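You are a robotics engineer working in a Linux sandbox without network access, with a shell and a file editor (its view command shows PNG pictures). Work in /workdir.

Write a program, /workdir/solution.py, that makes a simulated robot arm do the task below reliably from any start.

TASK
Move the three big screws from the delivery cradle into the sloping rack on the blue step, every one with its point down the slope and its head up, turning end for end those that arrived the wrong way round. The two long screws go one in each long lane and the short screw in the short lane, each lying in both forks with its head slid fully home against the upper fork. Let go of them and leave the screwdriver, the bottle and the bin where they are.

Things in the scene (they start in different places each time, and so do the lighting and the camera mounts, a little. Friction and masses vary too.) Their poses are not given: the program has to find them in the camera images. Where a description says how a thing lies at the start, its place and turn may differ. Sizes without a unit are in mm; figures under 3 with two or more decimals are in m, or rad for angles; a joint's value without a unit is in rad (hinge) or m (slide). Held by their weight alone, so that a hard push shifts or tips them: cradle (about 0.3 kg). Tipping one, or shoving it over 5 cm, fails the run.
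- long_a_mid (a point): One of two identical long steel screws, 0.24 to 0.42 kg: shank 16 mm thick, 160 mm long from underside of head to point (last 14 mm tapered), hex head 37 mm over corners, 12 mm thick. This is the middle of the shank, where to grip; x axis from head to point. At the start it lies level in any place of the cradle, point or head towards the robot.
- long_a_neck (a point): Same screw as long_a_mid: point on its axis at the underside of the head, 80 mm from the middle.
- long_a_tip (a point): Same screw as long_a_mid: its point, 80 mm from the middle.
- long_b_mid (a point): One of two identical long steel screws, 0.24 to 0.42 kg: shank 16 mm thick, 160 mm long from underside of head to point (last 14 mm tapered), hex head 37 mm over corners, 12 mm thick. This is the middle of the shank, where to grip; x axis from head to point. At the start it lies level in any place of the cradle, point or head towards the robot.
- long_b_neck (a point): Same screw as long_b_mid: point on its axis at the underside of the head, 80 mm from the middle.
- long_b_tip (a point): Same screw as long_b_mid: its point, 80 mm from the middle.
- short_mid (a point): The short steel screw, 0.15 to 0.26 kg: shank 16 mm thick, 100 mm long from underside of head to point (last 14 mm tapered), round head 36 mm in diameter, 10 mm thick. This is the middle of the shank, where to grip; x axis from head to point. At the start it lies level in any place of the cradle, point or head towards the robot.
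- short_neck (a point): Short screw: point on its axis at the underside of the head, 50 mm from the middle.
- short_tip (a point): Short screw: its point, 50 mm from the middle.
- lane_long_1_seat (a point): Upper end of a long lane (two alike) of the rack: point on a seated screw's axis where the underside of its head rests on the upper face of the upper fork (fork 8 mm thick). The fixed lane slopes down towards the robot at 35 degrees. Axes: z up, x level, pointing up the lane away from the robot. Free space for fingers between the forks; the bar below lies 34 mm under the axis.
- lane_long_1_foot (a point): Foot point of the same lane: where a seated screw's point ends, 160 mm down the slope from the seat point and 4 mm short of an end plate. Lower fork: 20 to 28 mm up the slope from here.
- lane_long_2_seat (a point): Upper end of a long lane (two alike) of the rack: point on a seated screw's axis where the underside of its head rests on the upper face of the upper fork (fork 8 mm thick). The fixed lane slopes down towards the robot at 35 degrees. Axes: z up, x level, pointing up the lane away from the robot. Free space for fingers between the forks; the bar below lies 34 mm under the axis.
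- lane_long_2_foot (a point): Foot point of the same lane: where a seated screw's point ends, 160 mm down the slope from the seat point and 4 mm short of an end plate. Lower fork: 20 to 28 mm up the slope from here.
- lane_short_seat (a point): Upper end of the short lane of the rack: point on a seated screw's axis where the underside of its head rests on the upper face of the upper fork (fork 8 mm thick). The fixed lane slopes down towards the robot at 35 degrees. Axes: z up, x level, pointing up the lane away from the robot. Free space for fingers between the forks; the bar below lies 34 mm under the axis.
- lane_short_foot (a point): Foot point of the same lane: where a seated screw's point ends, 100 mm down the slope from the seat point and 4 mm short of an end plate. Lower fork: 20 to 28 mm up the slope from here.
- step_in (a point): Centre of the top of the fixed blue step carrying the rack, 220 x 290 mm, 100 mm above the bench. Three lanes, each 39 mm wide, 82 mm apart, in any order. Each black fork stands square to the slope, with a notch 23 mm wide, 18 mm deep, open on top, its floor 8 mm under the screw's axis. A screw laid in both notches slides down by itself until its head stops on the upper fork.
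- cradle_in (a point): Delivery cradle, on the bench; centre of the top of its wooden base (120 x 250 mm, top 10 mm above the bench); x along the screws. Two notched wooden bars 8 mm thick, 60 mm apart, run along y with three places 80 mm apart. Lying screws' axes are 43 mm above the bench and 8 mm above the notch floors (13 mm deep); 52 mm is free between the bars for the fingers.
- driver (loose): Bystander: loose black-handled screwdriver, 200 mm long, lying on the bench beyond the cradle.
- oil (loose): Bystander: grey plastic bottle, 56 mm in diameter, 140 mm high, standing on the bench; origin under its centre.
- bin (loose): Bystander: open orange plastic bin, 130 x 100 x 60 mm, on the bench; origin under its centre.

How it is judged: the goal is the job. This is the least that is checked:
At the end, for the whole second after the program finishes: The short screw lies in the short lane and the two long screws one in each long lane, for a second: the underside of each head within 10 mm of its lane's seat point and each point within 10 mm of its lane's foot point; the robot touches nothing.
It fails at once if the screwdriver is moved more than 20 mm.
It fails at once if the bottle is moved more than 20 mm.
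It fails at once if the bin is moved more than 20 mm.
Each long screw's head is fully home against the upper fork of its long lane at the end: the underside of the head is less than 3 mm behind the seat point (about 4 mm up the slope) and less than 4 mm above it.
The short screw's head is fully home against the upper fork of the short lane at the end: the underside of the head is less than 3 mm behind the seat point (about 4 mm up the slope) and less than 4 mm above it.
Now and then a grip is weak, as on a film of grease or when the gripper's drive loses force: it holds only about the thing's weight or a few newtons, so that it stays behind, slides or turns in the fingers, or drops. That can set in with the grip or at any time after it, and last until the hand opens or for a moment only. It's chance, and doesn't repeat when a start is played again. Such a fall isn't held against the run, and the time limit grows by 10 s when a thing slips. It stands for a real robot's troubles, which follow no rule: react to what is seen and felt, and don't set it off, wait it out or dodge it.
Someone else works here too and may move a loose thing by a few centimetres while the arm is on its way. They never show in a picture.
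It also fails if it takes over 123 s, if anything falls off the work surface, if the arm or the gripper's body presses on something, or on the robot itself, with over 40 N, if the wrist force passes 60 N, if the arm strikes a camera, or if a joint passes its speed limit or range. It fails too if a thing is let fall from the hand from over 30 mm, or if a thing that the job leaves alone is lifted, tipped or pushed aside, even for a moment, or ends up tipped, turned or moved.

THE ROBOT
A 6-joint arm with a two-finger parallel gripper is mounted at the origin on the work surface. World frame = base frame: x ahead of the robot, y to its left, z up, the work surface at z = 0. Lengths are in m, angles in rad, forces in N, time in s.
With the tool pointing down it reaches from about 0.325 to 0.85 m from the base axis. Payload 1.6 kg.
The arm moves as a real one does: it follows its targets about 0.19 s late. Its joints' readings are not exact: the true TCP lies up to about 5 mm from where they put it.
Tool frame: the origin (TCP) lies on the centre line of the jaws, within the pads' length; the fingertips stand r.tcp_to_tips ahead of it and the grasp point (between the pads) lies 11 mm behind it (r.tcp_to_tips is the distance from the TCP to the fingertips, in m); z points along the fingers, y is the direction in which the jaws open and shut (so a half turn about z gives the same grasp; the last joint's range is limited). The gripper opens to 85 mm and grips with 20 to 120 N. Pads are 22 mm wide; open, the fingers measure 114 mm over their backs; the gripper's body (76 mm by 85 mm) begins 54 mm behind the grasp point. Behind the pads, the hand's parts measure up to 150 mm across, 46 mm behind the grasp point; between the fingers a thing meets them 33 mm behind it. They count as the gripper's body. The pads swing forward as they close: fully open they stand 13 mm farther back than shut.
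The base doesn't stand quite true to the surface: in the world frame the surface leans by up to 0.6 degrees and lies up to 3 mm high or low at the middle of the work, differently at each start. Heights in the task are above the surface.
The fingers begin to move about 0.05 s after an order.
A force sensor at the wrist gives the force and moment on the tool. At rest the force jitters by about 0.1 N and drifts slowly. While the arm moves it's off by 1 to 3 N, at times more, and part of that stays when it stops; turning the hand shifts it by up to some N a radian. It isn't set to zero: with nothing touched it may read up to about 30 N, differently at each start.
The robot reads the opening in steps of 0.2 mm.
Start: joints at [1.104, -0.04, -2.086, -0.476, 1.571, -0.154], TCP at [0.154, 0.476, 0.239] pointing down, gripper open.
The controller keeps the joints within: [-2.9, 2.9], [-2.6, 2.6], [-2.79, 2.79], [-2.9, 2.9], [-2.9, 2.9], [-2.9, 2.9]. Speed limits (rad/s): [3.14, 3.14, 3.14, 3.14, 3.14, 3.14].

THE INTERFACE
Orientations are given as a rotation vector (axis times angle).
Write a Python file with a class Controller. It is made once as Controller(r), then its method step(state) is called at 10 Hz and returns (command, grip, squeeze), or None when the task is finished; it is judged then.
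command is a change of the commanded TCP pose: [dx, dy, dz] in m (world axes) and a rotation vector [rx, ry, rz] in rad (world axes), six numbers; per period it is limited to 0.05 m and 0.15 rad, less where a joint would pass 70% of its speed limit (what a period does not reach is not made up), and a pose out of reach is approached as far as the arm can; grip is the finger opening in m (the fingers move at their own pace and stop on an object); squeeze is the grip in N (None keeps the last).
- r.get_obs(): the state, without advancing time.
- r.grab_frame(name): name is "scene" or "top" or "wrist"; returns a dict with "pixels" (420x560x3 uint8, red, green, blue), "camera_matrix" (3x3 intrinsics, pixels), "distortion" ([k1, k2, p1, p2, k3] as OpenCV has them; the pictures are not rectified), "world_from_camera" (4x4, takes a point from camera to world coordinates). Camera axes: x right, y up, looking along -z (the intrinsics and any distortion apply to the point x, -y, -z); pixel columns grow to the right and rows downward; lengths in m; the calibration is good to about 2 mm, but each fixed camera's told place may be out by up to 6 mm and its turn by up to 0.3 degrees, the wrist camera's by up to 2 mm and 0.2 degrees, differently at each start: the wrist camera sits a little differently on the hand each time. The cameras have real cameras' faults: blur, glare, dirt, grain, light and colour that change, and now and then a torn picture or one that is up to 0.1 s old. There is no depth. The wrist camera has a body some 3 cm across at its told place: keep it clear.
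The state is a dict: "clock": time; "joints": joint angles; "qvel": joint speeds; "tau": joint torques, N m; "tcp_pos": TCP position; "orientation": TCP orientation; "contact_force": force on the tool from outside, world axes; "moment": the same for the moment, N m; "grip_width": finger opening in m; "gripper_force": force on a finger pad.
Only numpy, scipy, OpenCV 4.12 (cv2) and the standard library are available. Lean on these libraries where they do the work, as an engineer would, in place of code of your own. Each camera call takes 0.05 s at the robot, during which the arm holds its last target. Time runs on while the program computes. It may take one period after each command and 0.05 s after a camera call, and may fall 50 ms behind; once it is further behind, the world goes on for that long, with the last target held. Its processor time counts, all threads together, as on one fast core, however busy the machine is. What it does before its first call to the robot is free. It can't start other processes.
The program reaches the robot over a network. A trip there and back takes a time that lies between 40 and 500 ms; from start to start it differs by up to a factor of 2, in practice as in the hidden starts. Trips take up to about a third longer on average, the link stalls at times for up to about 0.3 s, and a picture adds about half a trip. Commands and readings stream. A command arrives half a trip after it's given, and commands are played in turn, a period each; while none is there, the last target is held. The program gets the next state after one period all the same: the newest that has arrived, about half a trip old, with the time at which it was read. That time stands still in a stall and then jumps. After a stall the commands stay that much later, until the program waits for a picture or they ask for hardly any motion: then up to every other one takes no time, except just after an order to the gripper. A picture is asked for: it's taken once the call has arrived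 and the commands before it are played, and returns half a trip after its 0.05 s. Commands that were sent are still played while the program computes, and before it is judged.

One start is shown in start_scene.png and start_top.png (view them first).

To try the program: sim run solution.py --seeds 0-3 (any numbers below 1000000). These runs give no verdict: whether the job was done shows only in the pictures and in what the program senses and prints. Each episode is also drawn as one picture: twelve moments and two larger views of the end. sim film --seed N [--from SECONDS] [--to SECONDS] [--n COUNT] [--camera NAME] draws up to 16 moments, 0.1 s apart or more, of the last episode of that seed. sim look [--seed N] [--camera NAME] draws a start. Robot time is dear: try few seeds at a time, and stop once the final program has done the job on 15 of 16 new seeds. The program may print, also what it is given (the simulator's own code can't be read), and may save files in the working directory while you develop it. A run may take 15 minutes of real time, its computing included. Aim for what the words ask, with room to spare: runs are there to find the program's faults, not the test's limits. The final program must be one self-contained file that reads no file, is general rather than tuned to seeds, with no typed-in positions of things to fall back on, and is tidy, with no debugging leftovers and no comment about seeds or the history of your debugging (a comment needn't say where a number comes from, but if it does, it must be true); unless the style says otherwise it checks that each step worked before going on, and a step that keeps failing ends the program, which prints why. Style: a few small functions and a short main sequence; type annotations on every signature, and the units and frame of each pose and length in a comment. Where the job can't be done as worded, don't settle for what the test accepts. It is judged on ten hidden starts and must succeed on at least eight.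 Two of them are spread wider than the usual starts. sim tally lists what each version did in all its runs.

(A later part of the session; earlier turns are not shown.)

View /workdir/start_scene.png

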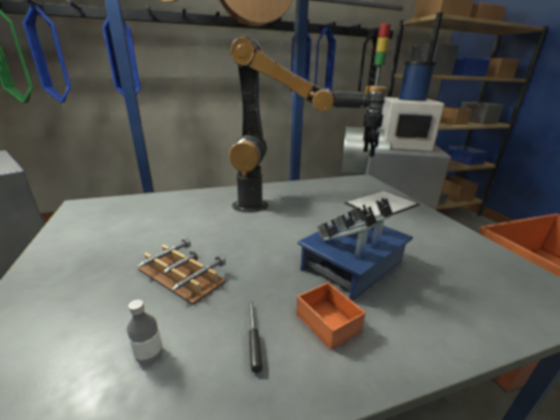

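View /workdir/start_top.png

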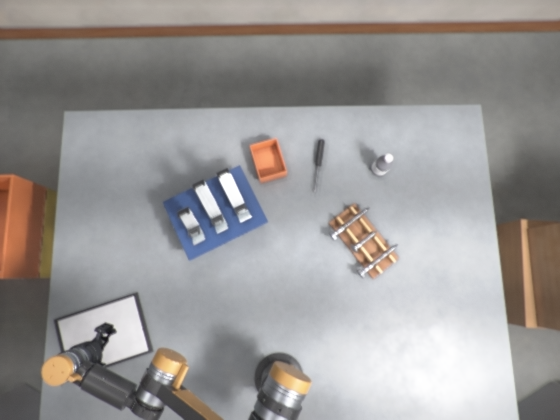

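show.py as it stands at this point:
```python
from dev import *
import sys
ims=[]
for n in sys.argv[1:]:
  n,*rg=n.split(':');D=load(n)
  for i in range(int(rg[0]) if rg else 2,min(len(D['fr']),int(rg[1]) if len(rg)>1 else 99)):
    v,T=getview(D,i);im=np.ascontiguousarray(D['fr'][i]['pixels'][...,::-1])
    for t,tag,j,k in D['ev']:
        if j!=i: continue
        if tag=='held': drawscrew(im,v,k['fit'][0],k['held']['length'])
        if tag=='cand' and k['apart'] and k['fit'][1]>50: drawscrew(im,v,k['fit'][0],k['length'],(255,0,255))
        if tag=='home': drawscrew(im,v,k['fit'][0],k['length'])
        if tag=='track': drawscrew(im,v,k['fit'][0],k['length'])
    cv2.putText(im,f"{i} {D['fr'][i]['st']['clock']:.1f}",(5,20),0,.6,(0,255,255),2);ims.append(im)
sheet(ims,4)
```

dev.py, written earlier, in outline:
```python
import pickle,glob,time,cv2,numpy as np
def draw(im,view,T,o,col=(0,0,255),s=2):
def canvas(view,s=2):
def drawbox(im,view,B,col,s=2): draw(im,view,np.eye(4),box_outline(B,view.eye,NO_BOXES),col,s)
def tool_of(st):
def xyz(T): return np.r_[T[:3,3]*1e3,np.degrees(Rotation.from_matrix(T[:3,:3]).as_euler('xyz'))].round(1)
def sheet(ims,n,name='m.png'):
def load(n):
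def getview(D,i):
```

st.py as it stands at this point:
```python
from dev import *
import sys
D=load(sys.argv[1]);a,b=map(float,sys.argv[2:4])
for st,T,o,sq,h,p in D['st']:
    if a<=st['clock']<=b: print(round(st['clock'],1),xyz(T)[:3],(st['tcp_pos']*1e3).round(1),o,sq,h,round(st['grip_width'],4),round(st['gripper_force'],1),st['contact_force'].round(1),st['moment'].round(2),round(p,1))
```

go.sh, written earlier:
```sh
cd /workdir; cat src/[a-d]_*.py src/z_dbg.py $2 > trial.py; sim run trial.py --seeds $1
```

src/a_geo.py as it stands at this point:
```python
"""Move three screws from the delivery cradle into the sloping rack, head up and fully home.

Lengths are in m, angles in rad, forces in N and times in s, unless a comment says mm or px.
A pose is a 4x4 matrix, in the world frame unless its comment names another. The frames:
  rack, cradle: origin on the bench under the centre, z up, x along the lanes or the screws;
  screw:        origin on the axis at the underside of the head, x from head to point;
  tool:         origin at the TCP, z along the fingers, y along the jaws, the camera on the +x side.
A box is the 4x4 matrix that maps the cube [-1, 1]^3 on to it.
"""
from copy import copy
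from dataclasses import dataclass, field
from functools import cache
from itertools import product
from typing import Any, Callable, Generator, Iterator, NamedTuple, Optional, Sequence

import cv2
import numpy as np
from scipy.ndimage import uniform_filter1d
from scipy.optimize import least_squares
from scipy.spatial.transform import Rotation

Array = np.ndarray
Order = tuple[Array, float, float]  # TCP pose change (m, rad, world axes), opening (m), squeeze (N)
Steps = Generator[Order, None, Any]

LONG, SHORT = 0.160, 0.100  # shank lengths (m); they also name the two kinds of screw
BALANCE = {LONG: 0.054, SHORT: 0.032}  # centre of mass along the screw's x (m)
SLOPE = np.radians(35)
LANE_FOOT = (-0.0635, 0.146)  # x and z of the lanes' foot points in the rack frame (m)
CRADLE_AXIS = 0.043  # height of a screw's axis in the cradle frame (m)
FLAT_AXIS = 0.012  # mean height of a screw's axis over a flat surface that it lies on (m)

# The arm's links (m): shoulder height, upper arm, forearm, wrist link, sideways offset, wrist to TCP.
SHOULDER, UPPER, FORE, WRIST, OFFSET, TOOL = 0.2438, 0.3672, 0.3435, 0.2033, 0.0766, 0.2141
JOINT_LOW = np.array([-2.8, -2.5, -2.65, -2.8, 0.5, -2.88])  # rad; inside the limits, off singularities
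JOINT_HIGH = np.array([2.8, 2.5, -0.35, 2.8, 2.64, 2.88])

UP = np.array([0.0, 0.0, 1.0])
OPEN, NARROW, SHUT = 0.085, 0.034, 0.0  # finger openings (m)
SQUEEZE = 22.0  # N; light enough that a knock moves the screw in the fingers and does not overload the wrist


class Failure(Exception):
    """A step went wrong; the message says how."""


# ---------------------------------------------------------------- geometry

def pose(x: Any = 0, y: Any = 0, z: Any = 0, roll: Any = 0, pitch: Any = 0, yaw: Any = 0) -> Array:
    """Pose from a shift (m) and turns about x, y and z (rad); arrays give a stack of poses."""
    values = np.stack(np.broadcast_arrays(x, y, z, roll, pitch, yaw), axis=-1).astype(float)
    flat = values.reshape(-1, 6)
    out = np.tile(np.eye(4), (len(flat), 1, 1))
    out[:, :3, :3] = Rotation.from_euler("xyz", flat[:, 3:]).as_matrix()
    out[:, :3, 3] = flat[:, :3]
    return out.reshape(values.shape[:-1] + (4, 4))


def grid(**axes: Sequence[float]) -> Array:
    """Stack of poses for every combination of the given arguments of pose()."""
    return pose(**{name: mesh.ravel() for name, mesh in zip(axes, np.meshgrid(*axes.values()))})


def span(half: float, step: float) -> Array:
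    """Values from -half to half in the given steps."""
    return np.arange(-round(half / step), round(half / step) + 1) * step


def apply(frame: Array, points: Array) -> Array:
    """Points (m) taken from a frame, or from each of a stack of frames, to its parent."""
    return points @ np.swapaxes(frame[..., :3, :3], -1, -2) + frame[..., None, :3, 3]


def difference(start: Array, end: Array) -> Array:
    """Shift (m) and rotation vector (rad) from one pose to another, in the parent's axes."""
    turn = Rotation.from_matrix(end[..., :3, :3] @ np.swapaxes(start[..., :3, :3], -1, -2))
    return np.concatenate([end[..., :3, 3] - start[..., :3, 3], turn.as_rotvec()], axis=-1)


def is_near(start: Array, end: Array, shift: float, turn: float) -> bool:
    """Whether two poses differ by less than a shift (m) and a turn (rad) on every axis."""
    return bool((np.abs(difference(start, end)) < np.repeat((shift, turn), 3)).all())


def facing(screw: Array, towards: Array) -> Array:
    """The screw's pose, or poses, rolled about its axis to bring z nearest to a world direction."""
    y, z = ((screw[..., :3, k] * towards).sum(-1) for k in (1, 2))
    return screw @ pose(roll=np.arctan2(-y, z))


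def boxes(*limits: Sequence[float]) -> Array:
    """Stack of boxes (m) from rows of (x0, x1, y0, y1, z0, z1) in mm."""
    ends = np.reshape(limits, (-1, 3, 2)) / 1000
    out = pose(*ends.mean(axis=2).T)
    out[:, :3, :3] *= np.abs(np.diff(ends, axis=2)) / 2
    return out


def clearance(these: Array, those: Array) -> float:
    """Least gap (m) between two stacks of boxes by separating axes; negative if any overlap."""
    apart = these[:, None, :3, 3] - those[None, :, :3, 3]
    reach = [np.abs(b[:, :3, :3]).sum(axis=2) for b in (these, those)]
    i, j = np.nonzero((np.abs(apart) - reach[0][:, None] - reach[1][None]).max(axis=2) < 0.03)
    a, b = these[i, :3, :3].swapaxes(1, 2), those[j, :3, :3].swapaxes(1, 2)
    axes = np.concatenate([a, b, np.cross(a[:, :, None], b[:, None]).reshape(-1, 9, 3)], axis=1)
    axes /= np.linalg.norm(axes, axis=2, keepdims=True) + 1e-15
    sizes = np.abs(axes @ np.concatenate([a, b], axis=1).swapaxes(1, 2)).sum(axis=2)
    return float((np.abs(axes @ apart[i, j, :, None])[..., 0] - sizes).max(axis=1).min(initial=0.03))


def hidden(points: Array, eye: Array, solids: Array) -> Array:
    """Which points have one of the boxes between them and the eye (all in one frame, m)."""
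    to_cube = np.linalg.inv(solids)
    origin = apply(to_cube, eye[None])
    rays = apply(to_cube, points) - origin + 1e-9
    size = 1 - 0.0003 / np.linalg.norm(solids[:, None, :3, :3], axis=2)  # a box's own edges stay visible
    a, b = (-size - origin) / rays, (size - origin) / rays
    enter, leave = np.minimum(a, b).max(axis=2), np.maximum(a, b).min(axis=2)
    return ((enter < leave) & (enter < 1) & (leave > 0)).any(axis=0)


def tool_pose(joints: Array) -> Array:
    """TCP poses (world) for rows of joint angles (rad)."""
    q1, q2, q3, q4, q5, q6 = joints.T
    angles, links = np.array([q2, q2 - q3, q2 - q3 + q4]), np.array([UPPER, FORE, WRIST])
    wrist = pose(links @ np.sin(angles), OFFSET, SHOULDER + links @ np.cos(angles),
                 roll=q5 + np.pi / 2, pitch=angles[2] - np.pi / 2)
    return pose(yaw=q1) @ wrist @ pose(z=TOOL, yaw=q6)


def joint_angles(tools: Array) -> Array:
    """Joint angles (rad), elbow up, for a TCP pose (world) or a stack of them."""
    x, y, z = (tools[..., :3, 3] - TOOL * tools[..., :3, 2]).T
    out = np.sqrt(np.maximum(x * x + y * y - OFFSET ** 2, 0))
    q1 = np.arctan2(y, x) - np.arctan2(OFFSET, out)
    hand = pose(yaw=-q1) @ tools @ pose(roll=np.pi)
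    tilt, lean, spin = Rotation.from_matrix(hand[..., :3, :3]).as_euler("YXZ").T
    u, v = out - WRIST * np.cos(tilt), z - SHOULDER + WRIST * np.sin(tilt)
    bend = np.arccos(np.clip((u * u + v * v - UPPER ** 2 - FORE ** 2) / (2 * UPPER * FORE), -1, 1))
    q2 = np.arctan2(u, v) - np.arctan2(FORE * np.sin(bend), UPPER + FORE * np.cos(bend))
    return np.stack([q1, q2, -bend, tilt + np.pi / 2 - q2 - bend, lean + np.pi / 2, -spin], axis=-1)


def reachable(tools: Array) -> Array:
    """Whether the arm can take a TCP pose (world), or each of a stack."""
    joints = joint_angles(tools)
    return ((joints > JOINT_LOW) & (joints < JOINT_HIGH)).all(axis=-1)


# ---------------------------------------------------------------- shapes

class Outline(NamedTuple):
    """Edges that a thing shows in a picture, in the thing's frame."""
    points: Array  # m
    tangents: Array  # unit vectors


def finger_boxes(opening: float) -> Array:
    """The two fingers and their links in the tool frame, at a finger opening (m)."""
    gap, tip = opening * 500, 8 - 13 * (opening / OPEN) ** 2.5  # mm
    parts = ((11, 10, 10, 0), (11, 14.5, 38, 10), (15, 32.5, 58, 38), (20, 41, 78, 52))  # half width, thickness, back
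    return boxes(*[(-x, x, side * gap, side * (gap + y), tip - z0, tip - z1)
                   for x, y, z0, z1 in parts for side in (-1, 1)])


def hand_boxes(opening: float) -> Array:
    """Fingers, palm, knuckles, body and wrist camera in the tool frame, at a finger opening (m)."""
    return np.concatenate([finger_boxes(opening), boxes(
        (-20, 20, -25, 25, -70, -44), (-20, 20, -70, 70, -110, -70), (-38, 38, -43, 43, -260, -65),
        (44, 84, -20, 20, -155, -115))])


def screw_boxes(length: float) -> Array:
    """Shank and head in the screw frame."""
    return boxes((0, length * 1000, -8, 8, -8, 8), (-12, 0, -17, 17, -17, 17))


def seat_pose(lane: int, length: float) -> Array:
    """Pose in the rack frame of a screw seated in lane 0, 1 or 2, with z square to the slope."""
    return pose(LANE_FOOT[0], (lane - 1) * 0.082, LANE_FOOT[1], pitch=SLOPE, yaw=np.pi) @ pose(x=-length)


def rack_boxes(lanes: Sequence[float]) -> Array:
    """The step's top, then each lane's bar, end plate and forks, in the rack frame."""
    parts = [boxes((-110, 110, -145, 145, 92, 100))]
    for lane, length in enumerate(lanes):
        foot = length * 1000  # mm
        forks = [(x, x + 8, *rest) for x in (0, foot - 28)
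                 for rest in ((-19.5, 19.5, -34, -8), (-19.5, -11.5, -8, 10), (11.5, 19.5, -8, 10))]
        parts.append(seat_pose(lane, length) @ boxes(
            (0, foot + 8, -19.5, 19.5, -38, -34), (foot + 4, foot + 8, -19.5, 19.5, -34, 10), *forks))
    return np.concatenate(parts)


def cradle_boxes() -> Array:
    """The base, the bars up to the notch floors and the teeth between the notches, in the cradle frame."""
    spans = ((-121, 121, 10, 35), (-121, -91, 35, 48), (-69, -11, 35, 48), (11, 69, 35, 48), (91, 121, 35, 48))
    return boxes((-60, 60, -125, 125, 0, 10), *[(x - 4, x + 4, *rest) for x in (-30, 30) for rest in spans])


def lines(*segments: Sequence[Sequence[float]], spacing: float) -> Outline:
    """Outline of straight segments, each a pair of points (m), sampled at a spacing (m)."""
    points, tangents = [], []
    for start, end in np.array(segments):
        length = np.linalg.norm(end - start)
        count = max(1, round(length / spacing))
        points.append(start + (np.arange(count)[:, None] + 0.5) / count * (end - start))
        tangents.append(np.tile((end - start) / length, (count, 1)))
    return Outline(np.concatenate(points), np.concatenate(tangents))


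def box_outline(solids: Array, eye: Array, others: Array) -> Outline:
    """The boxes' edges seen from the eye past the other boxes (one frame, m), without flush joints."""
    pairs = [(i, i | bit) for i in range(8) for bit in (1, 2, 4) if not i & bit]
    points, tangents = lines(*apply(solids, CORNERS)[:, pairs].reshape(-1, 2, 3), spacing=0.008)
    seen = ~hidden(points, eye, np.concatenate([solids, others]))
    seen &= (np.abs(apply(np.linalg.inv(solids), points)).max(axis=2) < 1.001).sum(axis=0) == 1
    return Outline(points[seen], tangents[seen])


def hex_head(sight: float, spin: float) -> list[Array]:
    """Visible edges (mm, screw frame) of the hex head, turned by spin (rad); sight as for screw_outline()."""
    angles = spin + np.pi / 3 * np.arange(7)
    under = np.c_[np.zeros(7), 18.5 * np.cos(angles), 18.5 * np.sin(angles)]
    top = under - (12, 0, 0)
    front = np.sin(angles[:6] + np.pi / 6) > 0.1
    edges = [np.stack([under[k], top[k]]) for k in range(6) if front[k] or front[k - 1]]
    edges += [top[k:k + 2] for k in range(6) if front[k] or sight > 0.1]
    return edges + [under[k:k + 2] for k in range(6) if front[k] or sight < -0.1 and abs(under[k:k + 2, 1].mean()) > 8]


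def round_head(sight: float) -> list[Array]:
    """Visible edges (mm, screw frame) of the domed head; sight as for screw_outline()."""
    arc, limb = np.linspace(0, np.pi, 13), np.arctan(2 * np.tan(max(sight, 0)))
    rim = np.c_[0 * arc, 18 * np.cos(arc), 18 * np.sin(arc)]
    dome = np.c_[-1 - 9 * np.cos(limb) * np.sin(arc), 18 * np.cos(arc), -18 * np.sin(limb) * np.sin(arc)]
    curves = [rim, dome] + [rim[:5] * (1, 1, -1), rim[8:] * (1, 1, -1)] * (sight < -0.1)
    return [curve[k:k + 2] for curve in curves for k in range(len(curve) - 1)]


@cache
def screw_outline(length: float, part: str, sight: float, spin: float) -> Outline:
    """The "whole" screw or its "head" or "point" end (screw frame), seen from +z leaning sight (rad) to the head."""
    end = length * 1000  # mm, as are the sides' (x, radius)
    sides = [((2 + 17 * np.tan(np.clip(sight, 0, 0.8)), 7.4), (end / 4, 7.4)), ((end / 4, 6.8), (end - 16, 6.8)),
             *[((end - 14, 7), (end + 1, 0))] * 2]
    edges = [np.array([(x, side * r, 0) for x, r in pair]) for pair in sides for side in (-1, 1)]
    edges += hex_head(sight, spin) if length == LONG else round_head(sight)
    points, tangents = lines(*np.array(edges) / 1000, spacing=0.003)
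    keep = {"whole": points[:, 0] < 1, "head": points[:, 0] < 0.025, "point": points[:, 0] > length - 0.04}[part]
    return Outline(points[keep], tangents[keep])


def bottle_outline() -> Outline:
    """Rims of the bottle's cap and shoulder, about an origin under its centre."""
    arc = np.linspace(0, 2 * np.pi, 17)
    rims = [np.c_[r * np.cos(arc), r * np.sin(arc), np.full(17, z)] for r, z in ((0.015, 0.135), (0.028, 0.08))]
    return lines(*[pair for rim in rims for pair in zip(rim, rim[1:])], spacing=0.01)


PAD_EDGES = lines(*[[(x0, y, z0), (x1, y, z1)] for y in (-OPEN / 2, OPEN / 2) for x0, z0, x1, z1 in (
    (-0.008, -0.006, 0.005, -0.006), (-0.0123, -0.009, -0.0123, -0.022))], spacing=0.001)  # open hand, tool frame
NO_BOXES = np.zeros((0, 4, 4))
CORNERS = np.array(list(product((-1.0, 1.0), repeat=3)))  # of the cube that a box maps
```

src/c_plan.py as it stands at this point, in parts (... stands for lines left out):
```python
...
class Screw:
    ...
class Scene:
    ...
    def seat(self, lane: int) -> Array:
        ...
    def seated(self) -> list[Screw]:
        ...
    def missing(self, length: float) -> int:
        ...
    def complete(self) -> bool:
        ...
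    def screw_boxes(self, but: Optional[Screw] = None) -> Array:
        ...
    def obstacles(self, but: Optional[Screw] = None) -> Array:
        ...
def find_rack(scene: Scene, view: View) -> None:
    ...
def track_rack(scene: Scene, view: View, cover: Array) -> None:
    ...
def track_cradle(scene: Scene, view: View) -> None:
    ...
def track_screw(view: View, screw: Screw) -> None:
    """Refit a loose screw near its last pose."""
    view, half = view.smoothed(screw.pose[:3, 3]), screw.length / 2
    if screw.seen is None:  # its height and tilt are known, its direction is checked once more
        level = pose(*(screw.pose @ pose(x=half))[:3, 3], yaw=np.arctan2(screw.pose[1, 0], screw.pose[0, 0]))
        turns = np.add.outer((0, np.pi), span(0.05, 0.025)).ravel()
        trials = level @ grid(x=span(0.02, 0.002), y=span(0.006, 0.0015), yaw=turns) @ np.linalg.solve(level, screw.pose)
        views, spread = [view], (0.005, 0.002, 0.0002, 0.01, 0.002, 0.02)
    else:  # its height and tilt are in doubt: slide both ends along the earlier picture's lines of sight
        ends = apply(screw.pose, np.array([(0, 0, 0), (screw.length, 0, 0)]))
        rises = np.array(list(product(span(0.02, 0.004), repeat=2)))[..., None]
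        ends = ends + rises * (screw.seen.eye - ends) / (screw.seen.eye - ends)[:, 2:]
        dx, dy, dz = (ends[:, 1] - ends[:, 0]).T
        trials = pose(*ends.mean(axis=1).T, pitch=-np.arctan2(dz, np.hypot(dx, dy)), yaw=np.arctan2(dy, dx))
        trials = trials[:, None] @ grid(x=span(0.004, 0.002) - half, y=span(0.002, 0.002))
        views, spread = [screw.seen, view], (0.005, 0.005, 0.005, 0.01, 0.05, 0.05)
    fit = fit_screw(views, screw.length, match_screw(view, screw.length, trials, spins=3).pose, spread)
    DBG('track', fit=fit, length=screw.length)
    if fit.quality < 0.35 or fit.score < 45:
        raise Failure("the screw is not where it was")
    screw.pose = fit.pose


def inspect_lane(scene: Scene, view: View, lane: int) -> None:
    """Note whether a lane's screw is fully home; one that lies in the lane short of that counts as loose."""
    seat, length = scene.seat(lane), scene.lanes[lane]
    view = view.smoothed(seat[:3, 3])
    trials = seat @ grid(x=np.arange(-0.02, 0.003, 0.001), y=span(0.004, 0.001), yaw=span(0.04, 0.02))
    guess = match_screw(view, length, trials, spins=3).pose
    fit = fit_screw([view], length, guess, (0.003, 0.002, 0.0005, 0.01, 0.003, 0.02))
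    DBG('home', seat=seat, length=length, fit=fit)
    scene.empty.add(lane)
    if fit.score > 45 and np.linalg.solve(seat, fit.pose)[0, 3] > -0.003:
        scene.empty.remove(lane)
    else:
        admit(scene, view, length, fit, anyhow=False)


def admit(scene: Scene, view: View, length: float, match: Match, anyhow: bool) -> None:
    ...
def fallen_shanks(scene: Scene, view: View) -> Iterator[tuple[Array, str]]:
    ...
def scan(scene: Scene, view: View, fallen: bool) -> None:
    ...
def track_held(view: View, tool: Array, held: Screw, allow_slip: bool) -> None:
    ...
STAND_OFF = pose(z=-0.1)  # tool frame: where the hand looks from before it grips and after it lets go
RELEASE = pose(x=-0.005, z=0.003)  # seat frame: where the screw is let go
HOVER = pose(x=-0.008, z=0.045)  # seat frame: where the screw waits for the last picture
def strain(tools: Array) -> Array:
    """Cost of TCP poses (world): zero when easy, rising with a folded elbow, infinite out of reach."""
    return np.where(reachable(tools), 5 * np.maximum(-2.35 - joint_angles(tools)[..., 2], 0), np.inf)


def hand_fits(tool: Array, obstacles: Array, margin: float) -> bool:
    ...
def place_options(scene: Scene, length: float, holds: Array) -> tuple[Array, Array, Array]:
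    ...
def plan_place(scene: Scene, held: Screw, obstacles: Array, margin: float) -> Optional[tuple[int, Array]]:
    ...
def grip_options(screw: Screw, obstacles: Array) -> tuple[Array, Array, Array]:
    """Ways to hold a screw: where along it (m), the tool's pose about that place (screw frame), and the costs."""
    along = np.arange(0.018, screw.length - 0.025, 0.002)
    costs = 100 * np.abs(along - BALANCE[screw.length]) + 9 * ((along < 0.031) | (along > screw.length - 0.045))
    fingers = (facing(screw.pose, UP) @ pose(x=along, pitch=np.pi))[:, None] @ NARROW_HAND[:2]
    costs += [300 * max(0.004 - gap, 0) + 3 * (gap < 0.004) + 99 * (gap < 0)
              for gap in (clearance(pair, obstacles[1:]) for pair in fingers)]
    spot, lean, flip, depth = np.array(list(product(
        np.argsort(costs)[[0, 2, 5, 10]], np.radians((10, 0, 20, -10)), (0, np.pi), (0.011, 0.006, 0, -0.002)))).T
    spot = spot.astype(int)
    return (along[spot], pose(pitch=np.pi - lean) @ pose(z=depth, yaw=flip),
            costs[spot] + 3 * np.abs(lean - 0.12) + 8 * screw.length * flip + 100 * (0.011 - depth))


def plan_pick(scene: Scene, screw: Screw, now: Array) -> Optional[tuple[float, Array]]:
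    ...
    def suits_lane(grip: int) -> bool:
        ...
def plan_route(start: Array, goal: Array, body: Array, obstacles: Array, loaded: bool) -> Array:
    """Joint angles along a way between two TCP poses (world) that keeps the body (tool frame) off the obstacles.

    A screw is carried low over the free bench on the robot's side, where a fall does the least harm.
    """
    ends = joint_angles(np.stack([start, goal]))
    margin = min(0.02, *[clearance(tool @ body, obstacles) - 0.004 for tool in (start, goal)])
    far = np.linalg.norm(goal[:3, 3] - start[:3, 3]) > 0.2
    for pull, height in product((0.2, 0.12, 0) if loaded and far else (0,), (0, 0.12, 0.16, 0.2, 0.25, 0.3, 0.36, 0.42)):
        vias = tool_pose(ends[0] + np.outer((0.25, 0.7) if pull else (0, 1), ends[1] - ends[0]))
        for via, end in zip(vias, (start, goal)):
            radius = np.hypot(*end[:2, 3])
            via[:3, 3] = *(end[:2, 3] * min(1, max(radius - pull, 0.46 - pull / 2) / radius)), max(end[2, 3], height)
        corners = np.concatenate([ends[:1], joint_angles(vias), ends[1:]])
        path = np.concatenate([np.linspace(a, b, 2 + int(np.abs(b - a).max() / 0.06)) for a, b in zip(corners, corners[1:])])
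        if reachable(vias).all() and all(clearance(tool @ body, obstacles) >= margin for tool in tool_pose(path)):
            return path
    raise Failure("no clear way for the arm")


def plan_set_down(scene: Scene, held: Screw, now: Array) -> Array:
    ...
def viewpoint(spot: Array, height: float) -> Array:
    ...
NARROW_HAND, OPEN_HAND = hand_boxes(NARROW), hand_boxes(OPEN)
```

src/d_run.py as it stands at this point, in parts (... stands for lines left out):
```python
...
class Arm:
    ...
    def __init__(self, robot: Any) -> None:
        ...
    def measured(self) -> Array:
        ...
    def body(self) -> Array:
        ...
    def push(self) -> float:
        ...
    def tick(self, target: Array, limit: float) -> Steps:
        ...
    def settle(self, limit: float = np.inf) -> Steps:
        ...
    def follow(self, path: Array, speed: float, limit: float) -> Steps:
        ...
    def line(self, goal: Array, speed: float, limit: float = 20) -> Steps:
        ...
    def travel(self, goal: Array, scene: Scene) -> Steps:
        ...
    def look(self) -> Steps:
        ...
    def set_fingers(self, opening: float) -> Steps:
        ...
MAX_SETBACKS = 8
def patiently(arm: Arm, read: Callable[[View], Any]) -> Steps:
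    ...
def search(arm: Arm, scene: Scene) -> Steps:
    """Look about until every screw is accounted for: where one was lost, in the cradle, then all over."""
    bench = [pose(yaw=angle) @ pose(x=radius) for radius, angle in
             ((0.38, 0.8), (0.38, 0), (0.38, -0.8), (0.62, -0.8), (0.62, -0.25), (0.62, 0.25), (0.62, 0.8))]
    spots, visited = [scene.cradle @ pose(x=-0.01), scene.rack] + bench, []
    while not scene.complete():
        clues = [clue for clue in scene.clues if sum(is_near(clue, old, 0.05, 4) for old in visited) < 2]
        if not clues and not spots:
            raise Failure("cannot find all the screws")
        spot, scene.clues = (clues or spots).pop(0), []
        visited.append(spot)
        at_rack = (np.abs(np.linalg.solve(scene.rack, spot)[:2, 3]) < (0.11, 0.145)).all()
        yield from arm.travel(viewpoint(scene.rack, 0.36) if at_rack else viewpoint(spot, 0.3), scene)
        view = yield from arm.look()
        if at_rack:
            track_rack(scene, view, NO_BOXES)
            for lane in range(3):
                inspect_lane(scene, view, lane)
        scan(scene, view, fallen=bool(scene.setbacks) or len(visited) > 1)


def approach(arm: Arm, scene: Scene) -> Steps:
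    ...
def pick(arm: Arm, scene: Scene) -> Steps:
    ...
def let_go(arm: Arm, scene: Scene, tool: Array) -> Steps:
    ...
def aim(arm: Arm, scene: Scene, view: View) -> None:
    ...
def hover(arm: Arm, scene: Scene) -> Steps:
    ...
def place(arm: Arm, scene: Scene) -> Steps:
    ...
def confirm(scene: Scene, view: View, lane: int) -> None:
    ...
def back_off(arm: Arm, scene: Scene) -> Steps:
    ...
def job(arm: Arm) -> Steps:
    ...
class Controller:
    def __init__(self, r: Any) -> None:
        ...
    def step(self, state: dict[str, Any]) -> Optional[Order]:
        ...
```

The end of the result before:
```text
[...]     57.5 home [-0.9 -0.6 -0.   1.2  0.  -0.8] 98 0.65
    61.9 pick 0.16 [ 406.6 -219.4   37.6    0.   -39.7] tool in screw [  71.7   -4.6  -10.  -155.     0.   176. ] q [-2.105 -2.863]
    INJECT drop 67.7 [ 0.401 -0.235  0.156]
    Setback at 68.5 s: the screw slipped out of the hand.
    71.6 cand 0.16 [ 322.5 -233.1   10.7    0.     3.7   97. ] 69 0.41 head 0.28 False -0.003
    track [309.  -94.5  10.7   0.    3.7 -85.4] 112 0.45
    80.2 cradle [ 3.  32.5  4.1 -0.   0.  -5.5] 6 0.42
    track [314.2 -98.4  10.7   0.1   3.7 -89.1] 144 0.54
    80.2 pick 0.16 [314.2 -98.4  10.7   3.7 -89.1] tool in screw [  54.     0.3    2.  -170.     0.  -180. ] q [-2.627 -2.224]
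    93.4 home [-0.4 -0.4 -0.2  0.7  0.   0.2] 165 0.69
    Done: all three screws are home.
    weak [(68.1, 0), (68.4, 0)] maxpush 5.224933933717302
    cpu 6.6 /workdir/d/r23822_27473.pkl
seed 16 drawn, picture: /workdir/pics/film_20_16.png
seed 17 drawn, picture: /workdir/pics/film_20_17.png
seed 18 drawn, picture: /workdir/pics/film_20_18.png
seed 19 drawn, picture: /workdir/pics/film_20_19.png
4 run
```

```bash
cd /workdir; python3 show.py 23852:18:26; python3 - <<'E'
from dev import *
D=load('23852');print([(round(s[0]['clock'],1),round(s[5])) for s in D['st'] if s[5]>8])
E
python3 st.py 23852 92.5 95.5
```

View /workdir/m.png

```text
[(98.7, 25), (98.8, 35), (98.9, 37), (99.0, 42), (99.1, 40), (99.2, 31), (99.3, 12)]
92.6 [522.1 291.1 196.9] [512.5 289.4 218.5] 0.034 40 False 0.034 0.0 [-2.3 -4.4  0.7] [-0.07  0.34  0.15] 0.5
92.7 [524.5 291.4 191.8] [513.2 289.6 215.7] 0.034 40 False 0.034 0.0 [-2.2 -4.   0.7] [-0.07  0.32  0.14] 0.5
92.8 [527.  291.7 186.6] [514.4 289.7 211.6] 0.034 40 False 0.034 0.0 [-2.7 -4.2  0.2] [-0.07  0.34  0.15] 0.5
92.9 [528.6 291.9 183.1] [516.6 290.1 207.3] 0.034 40 False 0.034 0.0 [-2.6 -4.2  0.8] [-0.07  0.33  0.16] 0.7
93.0 [529.4 292.  181.4] [519.4 290.5 202.2] 0.034 40 False 0.034 0.0 [-2.  -4.2  0.7] [-0.07  0.33  0.15] 0.5
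93.1 [529.4 292.  181.4] [521.7 290.9 197.7] 0.034 40 False 0.034 0.0 [-2.6 -4.3  1.1] [-0.07  0.33  0.15] 1.0
93.2 [529.4 292.  181.4] [524.2 291.3 192.7] 0.034 40 False 0.034 0.0 [-2.3 -4.5  0.6] [-0.06  0.34  0.15] 0.5
93.3 [529.4 292.  181.4] [526.4 291.5 188. ] 0.034 40 False 0.034 0.0 [-2.2 -3.9  0.2] [-0.08  0.33  0.15] 0.3
93.4 [529.4 292.  181.4] [528.1 291.7 184.5] 0.034 40 False 0.034 0.0 [-2.2 -3.9  0.7] [-0.07  0.33  0.16] 0.6
93.5 [529.4 292.  181.4] [529.  291.8 182.5] 0.0 40 False 0.034 0.0 [-2.1 -4.   0.4] [-0.07  0.33  0.14] 0.3
93.6 [529.4 292.  181.4] [529.3 291.9 181.9] 0.0 40 False 0.034 0.0 [-2.2 -3.9  0.5] [-0.08  0.33  0.15] 0.5
93.7 [529.4 292.  181.4] [529.5 292.  181.6] 0.0 40 False 0.034 0.0 [-2.2 -4.   0.6] [-0.08  0.33  0.14] 0.5
93.8 [529.4 292.  181.4] [529.6 292.  181.6] 0.0 40 False 0.0335 0.0 [-2.2 -4.   0.4] [-0.07  0.32  0.15] 0.3
93.9 [529.4 292.  181.4] [529.6 292.  181.5] 0.0 40 False 0.0181 0.0 [-2.1 -4.1  0.5] [-0.06  0.33  0.14] 0.4
94.0 [529.4 292.  184.7] [529.5 292.1 181.6] 0.0 40 True 0.0149 24.9 [-3.3 -4.7  1.7] [-0.15  0.47  0.11] 1.9
94.1 [529.5 292.1 191.4] [529.5 292.2 181.6] 0.0 40 True 0.0149 24.9 [-3.6 -4.6  1.5] [-0.15  0.45  0.11] 1.9
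94.2 [529.5 292.1 201.4] [529.5 292.2 181.6] 0.0 40 True 0.0149 24.9 [-3.2 -4.8  1.3] [-0.15  0.46  0.13] 1.6
94.2 [529.5 292.1 211.4] [529.5 292.2 181.6] 0.0 40 True 0.0149 24.9 [-3.6 -4.4  1.6] [-0.13  0.47  0.13] 2.0
94.4 [529.5 292.1 221.4] [529.5 292.2 181.5] 0.0 40 True 0.0149 25.0 [-4.  -4.8  2.2] [-0.17  0.5   0.09] 2.7
94.5 [529.4 292.  228.1] [529.3 291.7 183.4] 0.0 40 True 0.0149 24.7 [-2.4 -4.1 -1.8] [-0.1   0.47  0.14] 2.0
94.5 [529.4 292.  231.4] [529.5 291.7 188.1] 0.0 40 True 0.0149 24.7 [-1.9 -4.4 -1. ] [-0.09  0.47  0.15] 1.2
94.7 [529.4 292.  231.4] [529.8 291.9 200.2] 0.0 40 True 0.0149 24.7 [-2.1 -4.5 -1. ] [-0.09  0.45  0.14] 1.2
94.8 [529.4 292.  231.4] [529.9 291.9 209.3] 0.0 40 True 0.0149 24.7 [-2.1 -4.2 -1.4] [-0.09  0.46  0.14] 1.6
94.9 [529.4 292.  231.4] [529.9 291.9 218.5] 0.0 40 True 0.0149 24.7 [-2.4 -4.6 -0.6] [-0.09  0.45  0.15] 0.9
95.0 [529.4 292.  231.4] [529.9 291.9 225.4] 0.0 40 True 0.0149 24.7 [-2.2 -4.1 -1.1] [-0.09  0.44  0.15] 1.3
95.1 [529.4 292.  231.4] [529.8 291.9 229. ] 0.0 40 True 0.0149 24.7 [-2.2 -4.3 -0.9] [-0.09  0.43  0.15] 1.1
95.2 [526.3 291.4 227.8] [529.7 291.8 230.3] 0.0 40 True 0.0149 24.7 [-2.2 -4.1 -1. ] [-0.1   0.45  0.15] 0.0
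```

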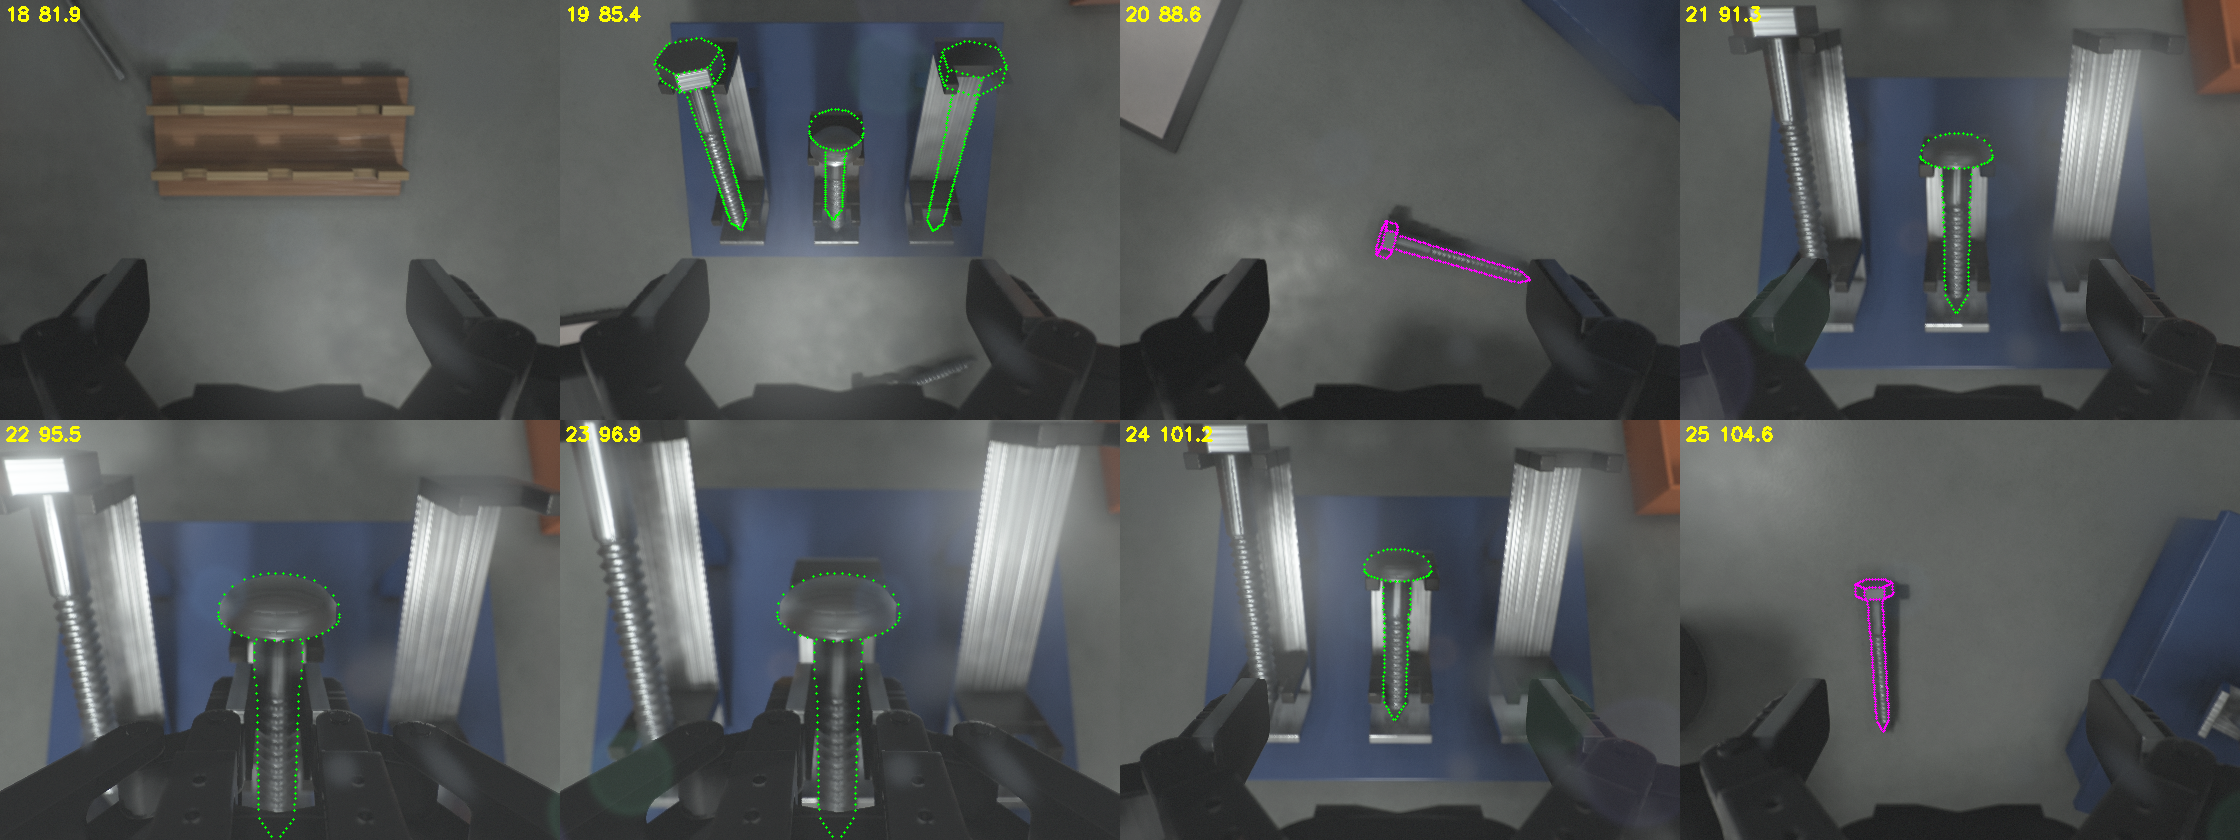

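```bash
cd /workdir; python3 - <<'E'
s=open('src/a_geo.py').read()
s=s.replace("[-2.8, -2.5, -2.65,","[-2.8, -2.5, -2.76,")
open('src/a_geo.py','w').write(s)
s=open('src/c_plan.py').read()
s=s.replace('''        level = pose(*(screw.pose @ pose(x=half))[:3, 3], yaw=np.arctan2(screw.pose[1, 0], screw.pose[0, 0]))
''','''        dx, dy, dz = screw.pose[:3, 0]
        rest = pose(*(screw.pose @ pose(x=half))[:3, 3], pitch=SLOPE * (dz < -0.4), yaw=np.arctan2(dy, dx))
''').replace("trials = level @ grid(x=span(0.02, 0.002), y=span(0.006, 0.0015), yaw=turns) @ np.linalg.solve(level, screw.pose)","trials = rest @ grid(x=span(0.02, 0.002), y=span(0.006, 0.0015), yaw=turns) @ np.linalg.solve(rest, screw.pose)")
s=s.replace('''    scene.empty.add(lane)
    if fit.score > 45 and np.linalg.solve(seat, fit.pose)[0, 3] > -0.003:
        scene.empty.remove(lane)
    else:
''','''    if lane not in scene.empty and fit.score > 30:  # one that was home is taken to be so while it is in the lane
        return
    scene.empty.add(lane)
    if fit.score > 45 and np.linalg.solve(seat, fit.pose)[0, 3] > -0.003:
        scene.empty.remove(lane)
    else:
''')
s=s.replace("return np.where(reachable(tools), 5 * np.maximum(-2.35 - joint_angles(tools)[..., 2], 0), np.inf)","folded = np.maximum(-2.35 - joint_angles(tools)[..., 2], 0)\n    return np.where(reachable(tools), 5 * folded + 30 * np.maximum(folded - 0.25, 0), np.inf)")
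s=s.replace("np.radians((10, 0, 20, -10))","np.radians((10, 0, 20, -10, -25))")
s=s.replace("product((0.2, 0.12, 0) if","product((0.17, 0.08, 0) if").replace("0.46 - pull / 2","0.41")
s=s.replace("        if reachable(vias).all() and all(","        easy = strain(vias).max() <= max(1.5, strain(np.stack([start, goal])).max())\n        if reachable(vias).all() and easy and all(")
open('src/c_plan.py','w').write(s)
s=open('src/d_run.py').read()
a=s.index("    bench = [pose");b=s.index("        at_rack = ")
s=s[:a]+'''    bench = (grid(yaw=span(0.9, 0.45))[:, None] @ grid(x=(0.37, 0.62))).reshape(-1, 4, 4)
    first = (scene.clues + [scene.cradle])[0]
    spots = sorted([scene.cradle, scene.rack, *bench], key=lambda spot: np.linalg.norm((spot - first)[:2, 3]))
    visited: list[Array] = []
    while not scene.complete():
        fresh = [clue for clue in scene.clues if sum(is_near(clue, old, 0.05, np.inf) for old in visited) < 2]
        fresh += [spot for spot in spots if not any(np.linalg.norm((spot - old)[:2, 3]) < 0.1 for old in visited)]
        if not fresh:
            raise Failure("cannot find all the screws")
        spot, scene.clues = fresh[0], []
        visited.append(spot)
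'''+s[b:]
s=s.replace("viewpoint(spot, 0.3), scene)","viewpoint(spot, 0.3 if scene.setbacks else 0.27), scene)")
s=s.replace("first = (scene.clues + [scene.cradle])[0]","first = (scene.clues + [scene.cradle])[0]")
open('src/d_run.py','w').write(s)
E
export OMP_NUM_THREADS=1 OPENBLAS_NUM_THREADS=1; python3 t4.py | tail -3; cat > t13.py <<'E'
from dev import *
sc=Scene(pose(.58,.27,0,yaw=.2),pose(.55,-.2,0),NO_BOXES);sc.empty={0}
for L in (LONG,SHORT):
  sc.lanes=[L,LONG,.26-L]
  for r in (.26,.28,.3,.32,.34,.38,.7,.78):
    o=[]
    for a in np.arange(0,6.2,.524):
        s=Screw(L,pose(yaw=-.9)@pose(r,0,0,yaw=a)@pose(x=-BALANCE[L],z=.0175,pitch=.0095/(L-.014)));sc.loose=[s];p=plan_pick(sc,s,np.eye(4));o.append(f'{p[0]:5.1f}' if p else '  -  ')
    print(L,r,*o)
E
python3 t13.py; bash go.sh 20-27
```

```text
58 c3.4 x78 z-11 r0 p10 A h0.24 r0.41 0.01s | c4.7 x70 z-11 r15 p0 A h0.24 r0.41 0.01s | c5.2 x40 z-11 r0 p-10 B h0.22 r0.41 0.01s
59 c1.4 x42 z-11 r0 p0 A h0.25 r0.41 0.01s | c4.4 x76 z-11 r10 p0 A h0.23 r0.41 0.02s | c5.3 x70 z-10 r-25 p-9 A h0.24 r0.41 0.01s
0 0.16253367102380945 0.2850578299999995
0.16 0.26  49.4  27.3   -     -     -     -     -     -     -     -    30.0  50.3
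0.16 0.28  48.5  25.3  29.9   -    31.3   9.7   8.9  10.2   -     -    28.2  30.6
0.16 0.3  11.2   9.4  27.9   -    10.6   7.6   6.9   8.1  29.3   -    26.3  28.5
0.16 0.32  26.6   7.3   9.4  28.2   8.0   5.6   4.8   6.0   8.6  28.4   9.1   7.8
0.16 0.34   8.7   5.2   7.4   8.0   6.0   3.7   3.6   3.9   6.5   8.1   7.0   5.8
0.16 0.38   4.7   3.5   3.8   3.8   3.5   3.1   3.0   3.1   3.5   3.9   3.8   3.8
0.16 0.7   9.9   1.8   1.8   1.8   1.8   1.8   1.8   1.8   1.8   1.8   1.8   1.8
0.16 0.78   9.9   1.8   1.8   1.8   1.8   1.8   1.8   1.8   1.8   1.8   1.8   1.8
0.1 0.26  47.1  26.4  31.5   -     -     -     -     -     -     -    29.3  47.5
0.1 0.28  29.8  25.0  29.4   -     -     -     -     -     -     -    27.5  30.4
0.1 0.3  27.7   8.7  27.4   -    29.5   8.8   8.2   9.2  30.2   -    25.6  27.6
0.1 0.32  10.1   6.6   9.2  28.3   8.9   6.8   6.2   7.1   9.3  28.3   8.6   7.0
0.1 0.34   7.6   4.5   7.1   8.1   6.8   4.7   4.1   5.0   7.2   8.1   6.6   5.0
0.1 0.38   4.5   3.3   3.7   3.9   3.6   3.3   3.2   3.3   3.6   3.9   3.7   3.3
0.1 0.7   8.2   1.8   1.8   1.8   1.8   1.8   1.8   1.8   1.8   1.8   1.8   1.8
0.1 0.78   8.2   1.8   1.8   1.8   1.8   1.8   1.8   1.8   1.8   1.8   1.8   1.8
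seed 20: ran (63.88 s, 3.53 s of it while the program computed)
  peaks (forces smoothed over 0.04 s; joint_speed as a share of its limit): {'wrist_N': 4.53, 'joint_speed': 0.41}
  printed:
    pads [ 1.  -0.8 -1. ] 1.35
    11.7 pick 0.1 [ 446.4 -414.8   42.2   -0.     1.1] tool in screw [ 45.9   0.  -10.8 180.   10.  180. ] q [-1.915  2.266]
    25.7 home [-0.2  0.5  0.   0.2  0.  -0.9] 91 0.63
    30.4 pick 0.16 [ 414.8 -256.2   41.6   -0.2    1.4] tool in screw [ 71.9   0.  -10.8 180.   10.  180. ] q [-2.239  2.459]
    44.4 home [ 0.2  0.6 -0.1 -0.5  0.  -0.2] 168 0.66
    48.7 pick 0.16 [ 418.  -335.9   41.    -0.2    1.3] tool in screw [  71.9    0.   -10.8 -180.    10.  -180. ] q [-2.092  2.351]
    62.3 home [ 0.5  0.3 -0.1  0.   0.  -0.4] 172 0.7
    Done: all three screws are home.
    weak [(52.0, 9), (52.3, 8)] maxpush 4.745869100922184
    cpu 3.4 /workdir/d/r24023_2957.pkl
seed 21: ran (66.13 s, 3.42 s of it while the program computed)
  peaks (forces smoothed over 0.04 s; joint_speed as a share of its limit): {'wrist_N': 4.45, 'joint_speed': 0.42}
  printed:
    pads [ 1.  -0.8  0. ] 1.26
    12.4 pick 0.1 [ 516.4 -193.3   41.5    0.5  -14.5] tool in screw [ 38.    1.9 -10.8 170.    0.  180. ] q [-1.99   2.851]
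    26.3 home [-0.5  1.  -0.  -1.7 -0.   0.9] 77 0.42
    31.3 pick 0.16 [ 467.2 -263.1   41.9    0.4  -14.4] tool in screw [ 75.9  -0.  -10.8 180.   10.  180. ] q [-2.046  2.769]
    45.6 home [ 0.5  0.1  0.1 -0.6 -0.   0.1] 177 0.66
    50.1 pick 0.16 [ 446.2 -340.3   42.3    0.4  -14.2] tool in screw [  75.9   -0.   -10.8 -180.    10.  -180. ] q [-1.97   2.642]
    64.5 home [ 0.6 -0.   0.1 -0.6 -0.  -0. ] 179 0.66
    Done: all three screws are home.
    weak [] maxpush 4.404296672738276
    cpu 3.3 /workdir/d/r24021_2964.pkl
seed 22: ran (64.77 s, 3.46 s of it while the program computed)
  peaks (forces smoothed over 0.04 s; joint_speed as a share of its limit): {'wrist_N': 4.34, 'joint_speed': 0.42}
  printed:
    pads [ 0.  -0.6  1. ] 1.33
    11.7 pick 0.16 [ 431.7 -108.6   37.2    0.4   10.2] tool in screw [ 68.   0. -11. 180.   0. 180.] q [-2.272  2.623]
    21.0 held 0.16 exp [ 68.5  -0.3 -11.   -0. ] near [ 66.5  -0.9 -11.   -0. ] 31 0.70 far [ 68.   -0.3 -11.2  -6.9] 27 0.65
    25.8 home [-0.2 -0.1 -0.1  0.1  0.   0.2] 156 0.58
    30.3 pick 0.16 [ 445.2 -187.9   37.8    0.4    9.2] tool in screw [  71.9   -0.   -10.8 -180.    10.  -180. ] q [-2.246  2.477]
    44.4 home [ 0.3 -1.5 -0.  -0.5 -0.   0.7] 178 0.67
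    48.8 pick 0.1 [440.7 -25.8  36.9   0.3   8.7] tool in screw [ 49.9   0.  -10.8 180.   10.  180. ] q [-2.424  2.772]
    63.2 home [-0.1 -1.3  0.2  0.2 -0.   0.3] 99 0.64
    Done: all three screws are home.
    weak [] maxpush 3.9238013720789495
    cpu 3.4 /workdir/d/r24023_2962.pkl
seed 23: ran (61.48 s, 3.57 s of it while the program computed)
  peaks (forces smoothed over 0.04 s; joint_speed as a share of its limit): {'wrist_N': 4.55, 'joint_speed': 0.44}
  printed:
    pads [ 0.  -0.6 -1. ] 1.3
    11.3 pick 0.1 [ 443.9 -143.8   43.6    0.   -10.9] tool in screw [ 38.  -0. -11. 180.   0. 180.] q [-2.287  2.876]
    24.4 home [-0.3 -0.8  0.1 -1.2 -0.   0.8] 86 0.49
    29.2 pick 0.16 [ 388.  -294.7   43.9    0.   -11.1] tool in screw [ 67.9   0.  -10.8 180.   10.  180. ] q [-2.243  2.569]
    42.5 home [ 0.6  0.4  0.1 -0.4 -0.  -0.2] 177 0.67
    46.6 pick 0.16 [ 395.2 -215.2   43.1   -0.   -12.4] tool in screw [ 34.   0. -11. 180.   0. 180.] q [-2.355  2.719]
    59.9 home [ 0.1 -0.6 -0.  -0.3  0.   0.3] 130 0.55
    Done: all three screws are home.
    weak [] maxpush 4.4528440803672495
    cpu 3.5 /workdir/d/r24016_2963.pkl
seed 24: ran (65.84 s, 3.88 s of it while the program computed)
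  peaks (forces smoothed over 0.04 s; joint_speed as a share of its limit): {'wrist_N': 4.38, 'joint_speed': 0.42}
  printed:
    pads [ 2.  -2.4  1. ] 1.29
    track [ 397.4 -280.9   35.2   -0.    -0.    -5.7] 55 0.92
    11.8 pick 0.1 [ 397.4 -280.9   35.2   -0.    -5.7] tool in screw [  43.9    0.   -10.8 -180.    10.  -180. ] q [-2.312  2.483]
    25.8 home [-1.3  0.7  0.1  0.4  0.  -0.5] 81 0.7
    30.4 pick 0.16 [ 358.3 -357.2   35.8    0.1   -5.8] tool in screw [  70.    0.  -11. -180.    0. -180.] q [-2.102  2.401]
    35.5 held 0.16 exp [ 70.   0. -11.   0.] near [69.  -0.6 -9.   0. ] 21 0.66 far [ 43.9   0.  -14.4   3.4] 25 0.55
    45.2 home [-0.3 -0.8 -0.   0.6 -0.   0.2] 148 0.57
    49.9 pick 0.16 [ 370.9 -198.3   36.6    0.2   -5.9] tool in screw [  70.    0.  -11. -180.    0. -180.] q [-2.342  2.651]
    55.1 held 0.16 exp [ 70.   0. -11.   0.] near [69.5 -1.3 -9.   0. ] 20 0.65 far [57.6 -0.  -9.9 -6.9] 24 0.53
    64.2 home [ 0.   0.  -0.   0.7  0.  -0.3] 137 0.56
    Done: all three screws are home.
    weak [] maxpush 4.577934676295695
    cpu 3.5 /workdir/d/r24075_5949.pkl
seed 25: ran (59.59 s, 3.59 s of it while the program computed)
  peaks (forces smoothed over 0.04 s; joint_speed as a share of its limit): {'wrist_N': 12.0, 'joint_speed': 0.49}
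  printed:
    pads [ 0. -2.  0.] 1.34
    10.9 cradle [ 5.5  1.1  1.2 -0.1 -0.  -0. ] 116 0.73
    10.9 pick 0.16 [ 407.1 -188.6   40.2    0.1  -20.4] tool in screw [ 75.9   1.9 -10.7 169.8   9.8 178.2] q [-2.319  2.871]
    24.4 home [ 0.4  0.6 -0.1 -0.   0.  -0.2] 183 0.69
    27.5 cradle [-5.5 -0.9 -0.8  0.   0.1  0. ] 180 0.96
    27.5 pick 0.1 [ 459.6 -123.2   39.2    0.2  -20.3] tool in screw [ 43.9  -0.  -10.8 180.  -10.    0. ] q [-2.336 -0.067]
    36.8 held 0.1 exp [-41.4  -0.  -18.3 -10. ] near [-41.1   0.4 -14.2 -10. ] 17 0.67 far [-36.4   0.  -31.1 -20.3] 17 0.67
    41.4 home [-0.6  1.7  0.1 -0.3 -0.   0.1] 82 0.45
    44.7 pick 0.16 [457.5 -39.2  41.1   0.2 -20.3] tool in screw [  74.    -0.     0.  -159.7    9.4  179.5] q [-2.224 -2.878]
    58.0 home [ 0.1 -0.2 -0.2  0.1 -0.  -0.1] 180 0.64
    Done: all three screws are home.
    weak [(47.6, 12)] maxpush 13.855019795592138
    cpu 3.2 /workdir/d/r24074_6256.pkl
seed 26: ran (65.79 s, 3.59 s of it while the program computed)
  peaks (forces smoothed over 0.04 s; joint_speed as a share of its limit): {'wrist_N': 4.19, 'joint_speed': 0.43}
  printed:
    pads [-1.  -1.4  0. ] 1.33
    11.6 cradle [ 6.7 -0.4  1.6 -0.  -0.  -0. ] 139 0.82
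    11.6 pick 0.1 [ 489.4 -180.1   37.6    0.1   -5.5] tool in screw [ 41.9   0.  -10.8 180.   10.  180. ] q [-2.202  2.746]
    25.7 home [-0.4  0.4  0.3  0.1 -0.   0.1] 99 0.69
    30.6 pick 0.16 [ 452.3 -256.7   38.2    0.    -5.1] tool in screw [ 75.9   0.  -10.8 180.   10.  180. ] q [-2.11   2.611]
    40.2 held 0.16 exp [ 73.4  -0.7 -23.9 -10. ] near [ 73.2  -0.7 -28.  -10. ] 20 0.68 far [ 71.4  -0.7 -20.6  -3.1] 14 0.54
    45.0 home [ 0.1  1.4  0.1 -0.1 -0.  -0.2] 157 0.66
    49.7 pick 0.16 [465.9 -97.5  37.7  -0.   -5.4] tool in screw [ 73.9   0.9 -10.8 174.9  10.  179.1] q [-2.242  2.871]
    64.2 home [ 0.4 -0.2  0.   0.5 -0.   0.1] 181 0.71
    Done: all three screws are home.
    weak [] maxpush 5.30229395512267
    cpu 3.2 /workdir/d/r24079_6513.pkl
seed 27: ran (58.78 s, 3.86 s of it while the program computed)
  peaks (forces smoothed over 0.04 s; joint_speed as a share of its limit): {'wrist_N': 5.06, 'joint_speed': 0.5}
  printed:
    pads [1.  0.4 1. ] 1.3
    10.6 cradle [ 5.3  1.3 -1.8  0.   0.  -0.2] 91 0.71
    10.6 pick 0.16 [ 495.7 -186.7   36.6   -0.   -13.3] tool in screw [ 37.9   0.9 -10.8 174.9  10.  179.1] q [-2.184  2.855]
    15.2 held 0.16 exp [ 35.5   0.  -17.3 -10. ] near [ 34.2  -0.7 -13.  -10. ] 22 0.55 far [33.7  0.  -6.2  7.2] 29 0.68
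    19.8 held 0.16 exp [ 33.5  -0.3 -16.9 -10. ] near [ 33.7  -0.7 -12.9 -10. ] 29 0.64 far [ 32.9  -0.3  -8.7 -10. ] 28 0.68
    24.3 home [-0.2 -0.2 -0.1 -0.8 -0.1  0.3] 178 0.81
    29.1 pick 0.16 [ 521.4 -109.    39.9    0.2  -13.1] tool in screw [  73.7    3.8  -10.3  160.     0.  -176. ] q [-1.92   2.836]
    33.6 held 0.16 exp [73.8  0.  -9.2  1.4] near [73.8  2.  -9.2  1.4] 25 0.69 far [63.  -0.   6.1  8.2] 16 0.44
    42.6 home [-0.1  0.1 -0.1  0.7 -0.  -0.2] 168 0.6
    44.9 pick 0.1 [568.7 -40.   39.4   0.3 -13.3] tool in screw [ 45.8  -0.  -10.3 180.  -20.    0. ] q [-2.092  0.026]
    57.2 home [-0.5 -0.7 -0.   0.6 -0.  -0.2] 116 0.74
    Done: all three screws are home.
    weak [] maxpush 5.5940140601906485
    cpu 3.4 /workdir/d/r24077_6516.pkl
seed 20 drawn, picture: /workdir/pics/film_28_20.png
seed 21 drawn, picture: /workdir/pics/film_28_21.png
seed 22 drawn, picture: /workdir/pics/film_28_22.png
seed 23 drawn, picture: /workdir/pics/film_28_23.png
seed 24 drawn, picture: /workdir/pics/film_28_24.png
seed 25 drawn, picture: /workdir/pics/film_28_25.png
seed 26 drawn, picture: /workdir/pics/film_28_26.png
seed 27 drawn, picture: /workdir/pics/film_28_27.png
8 run
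```

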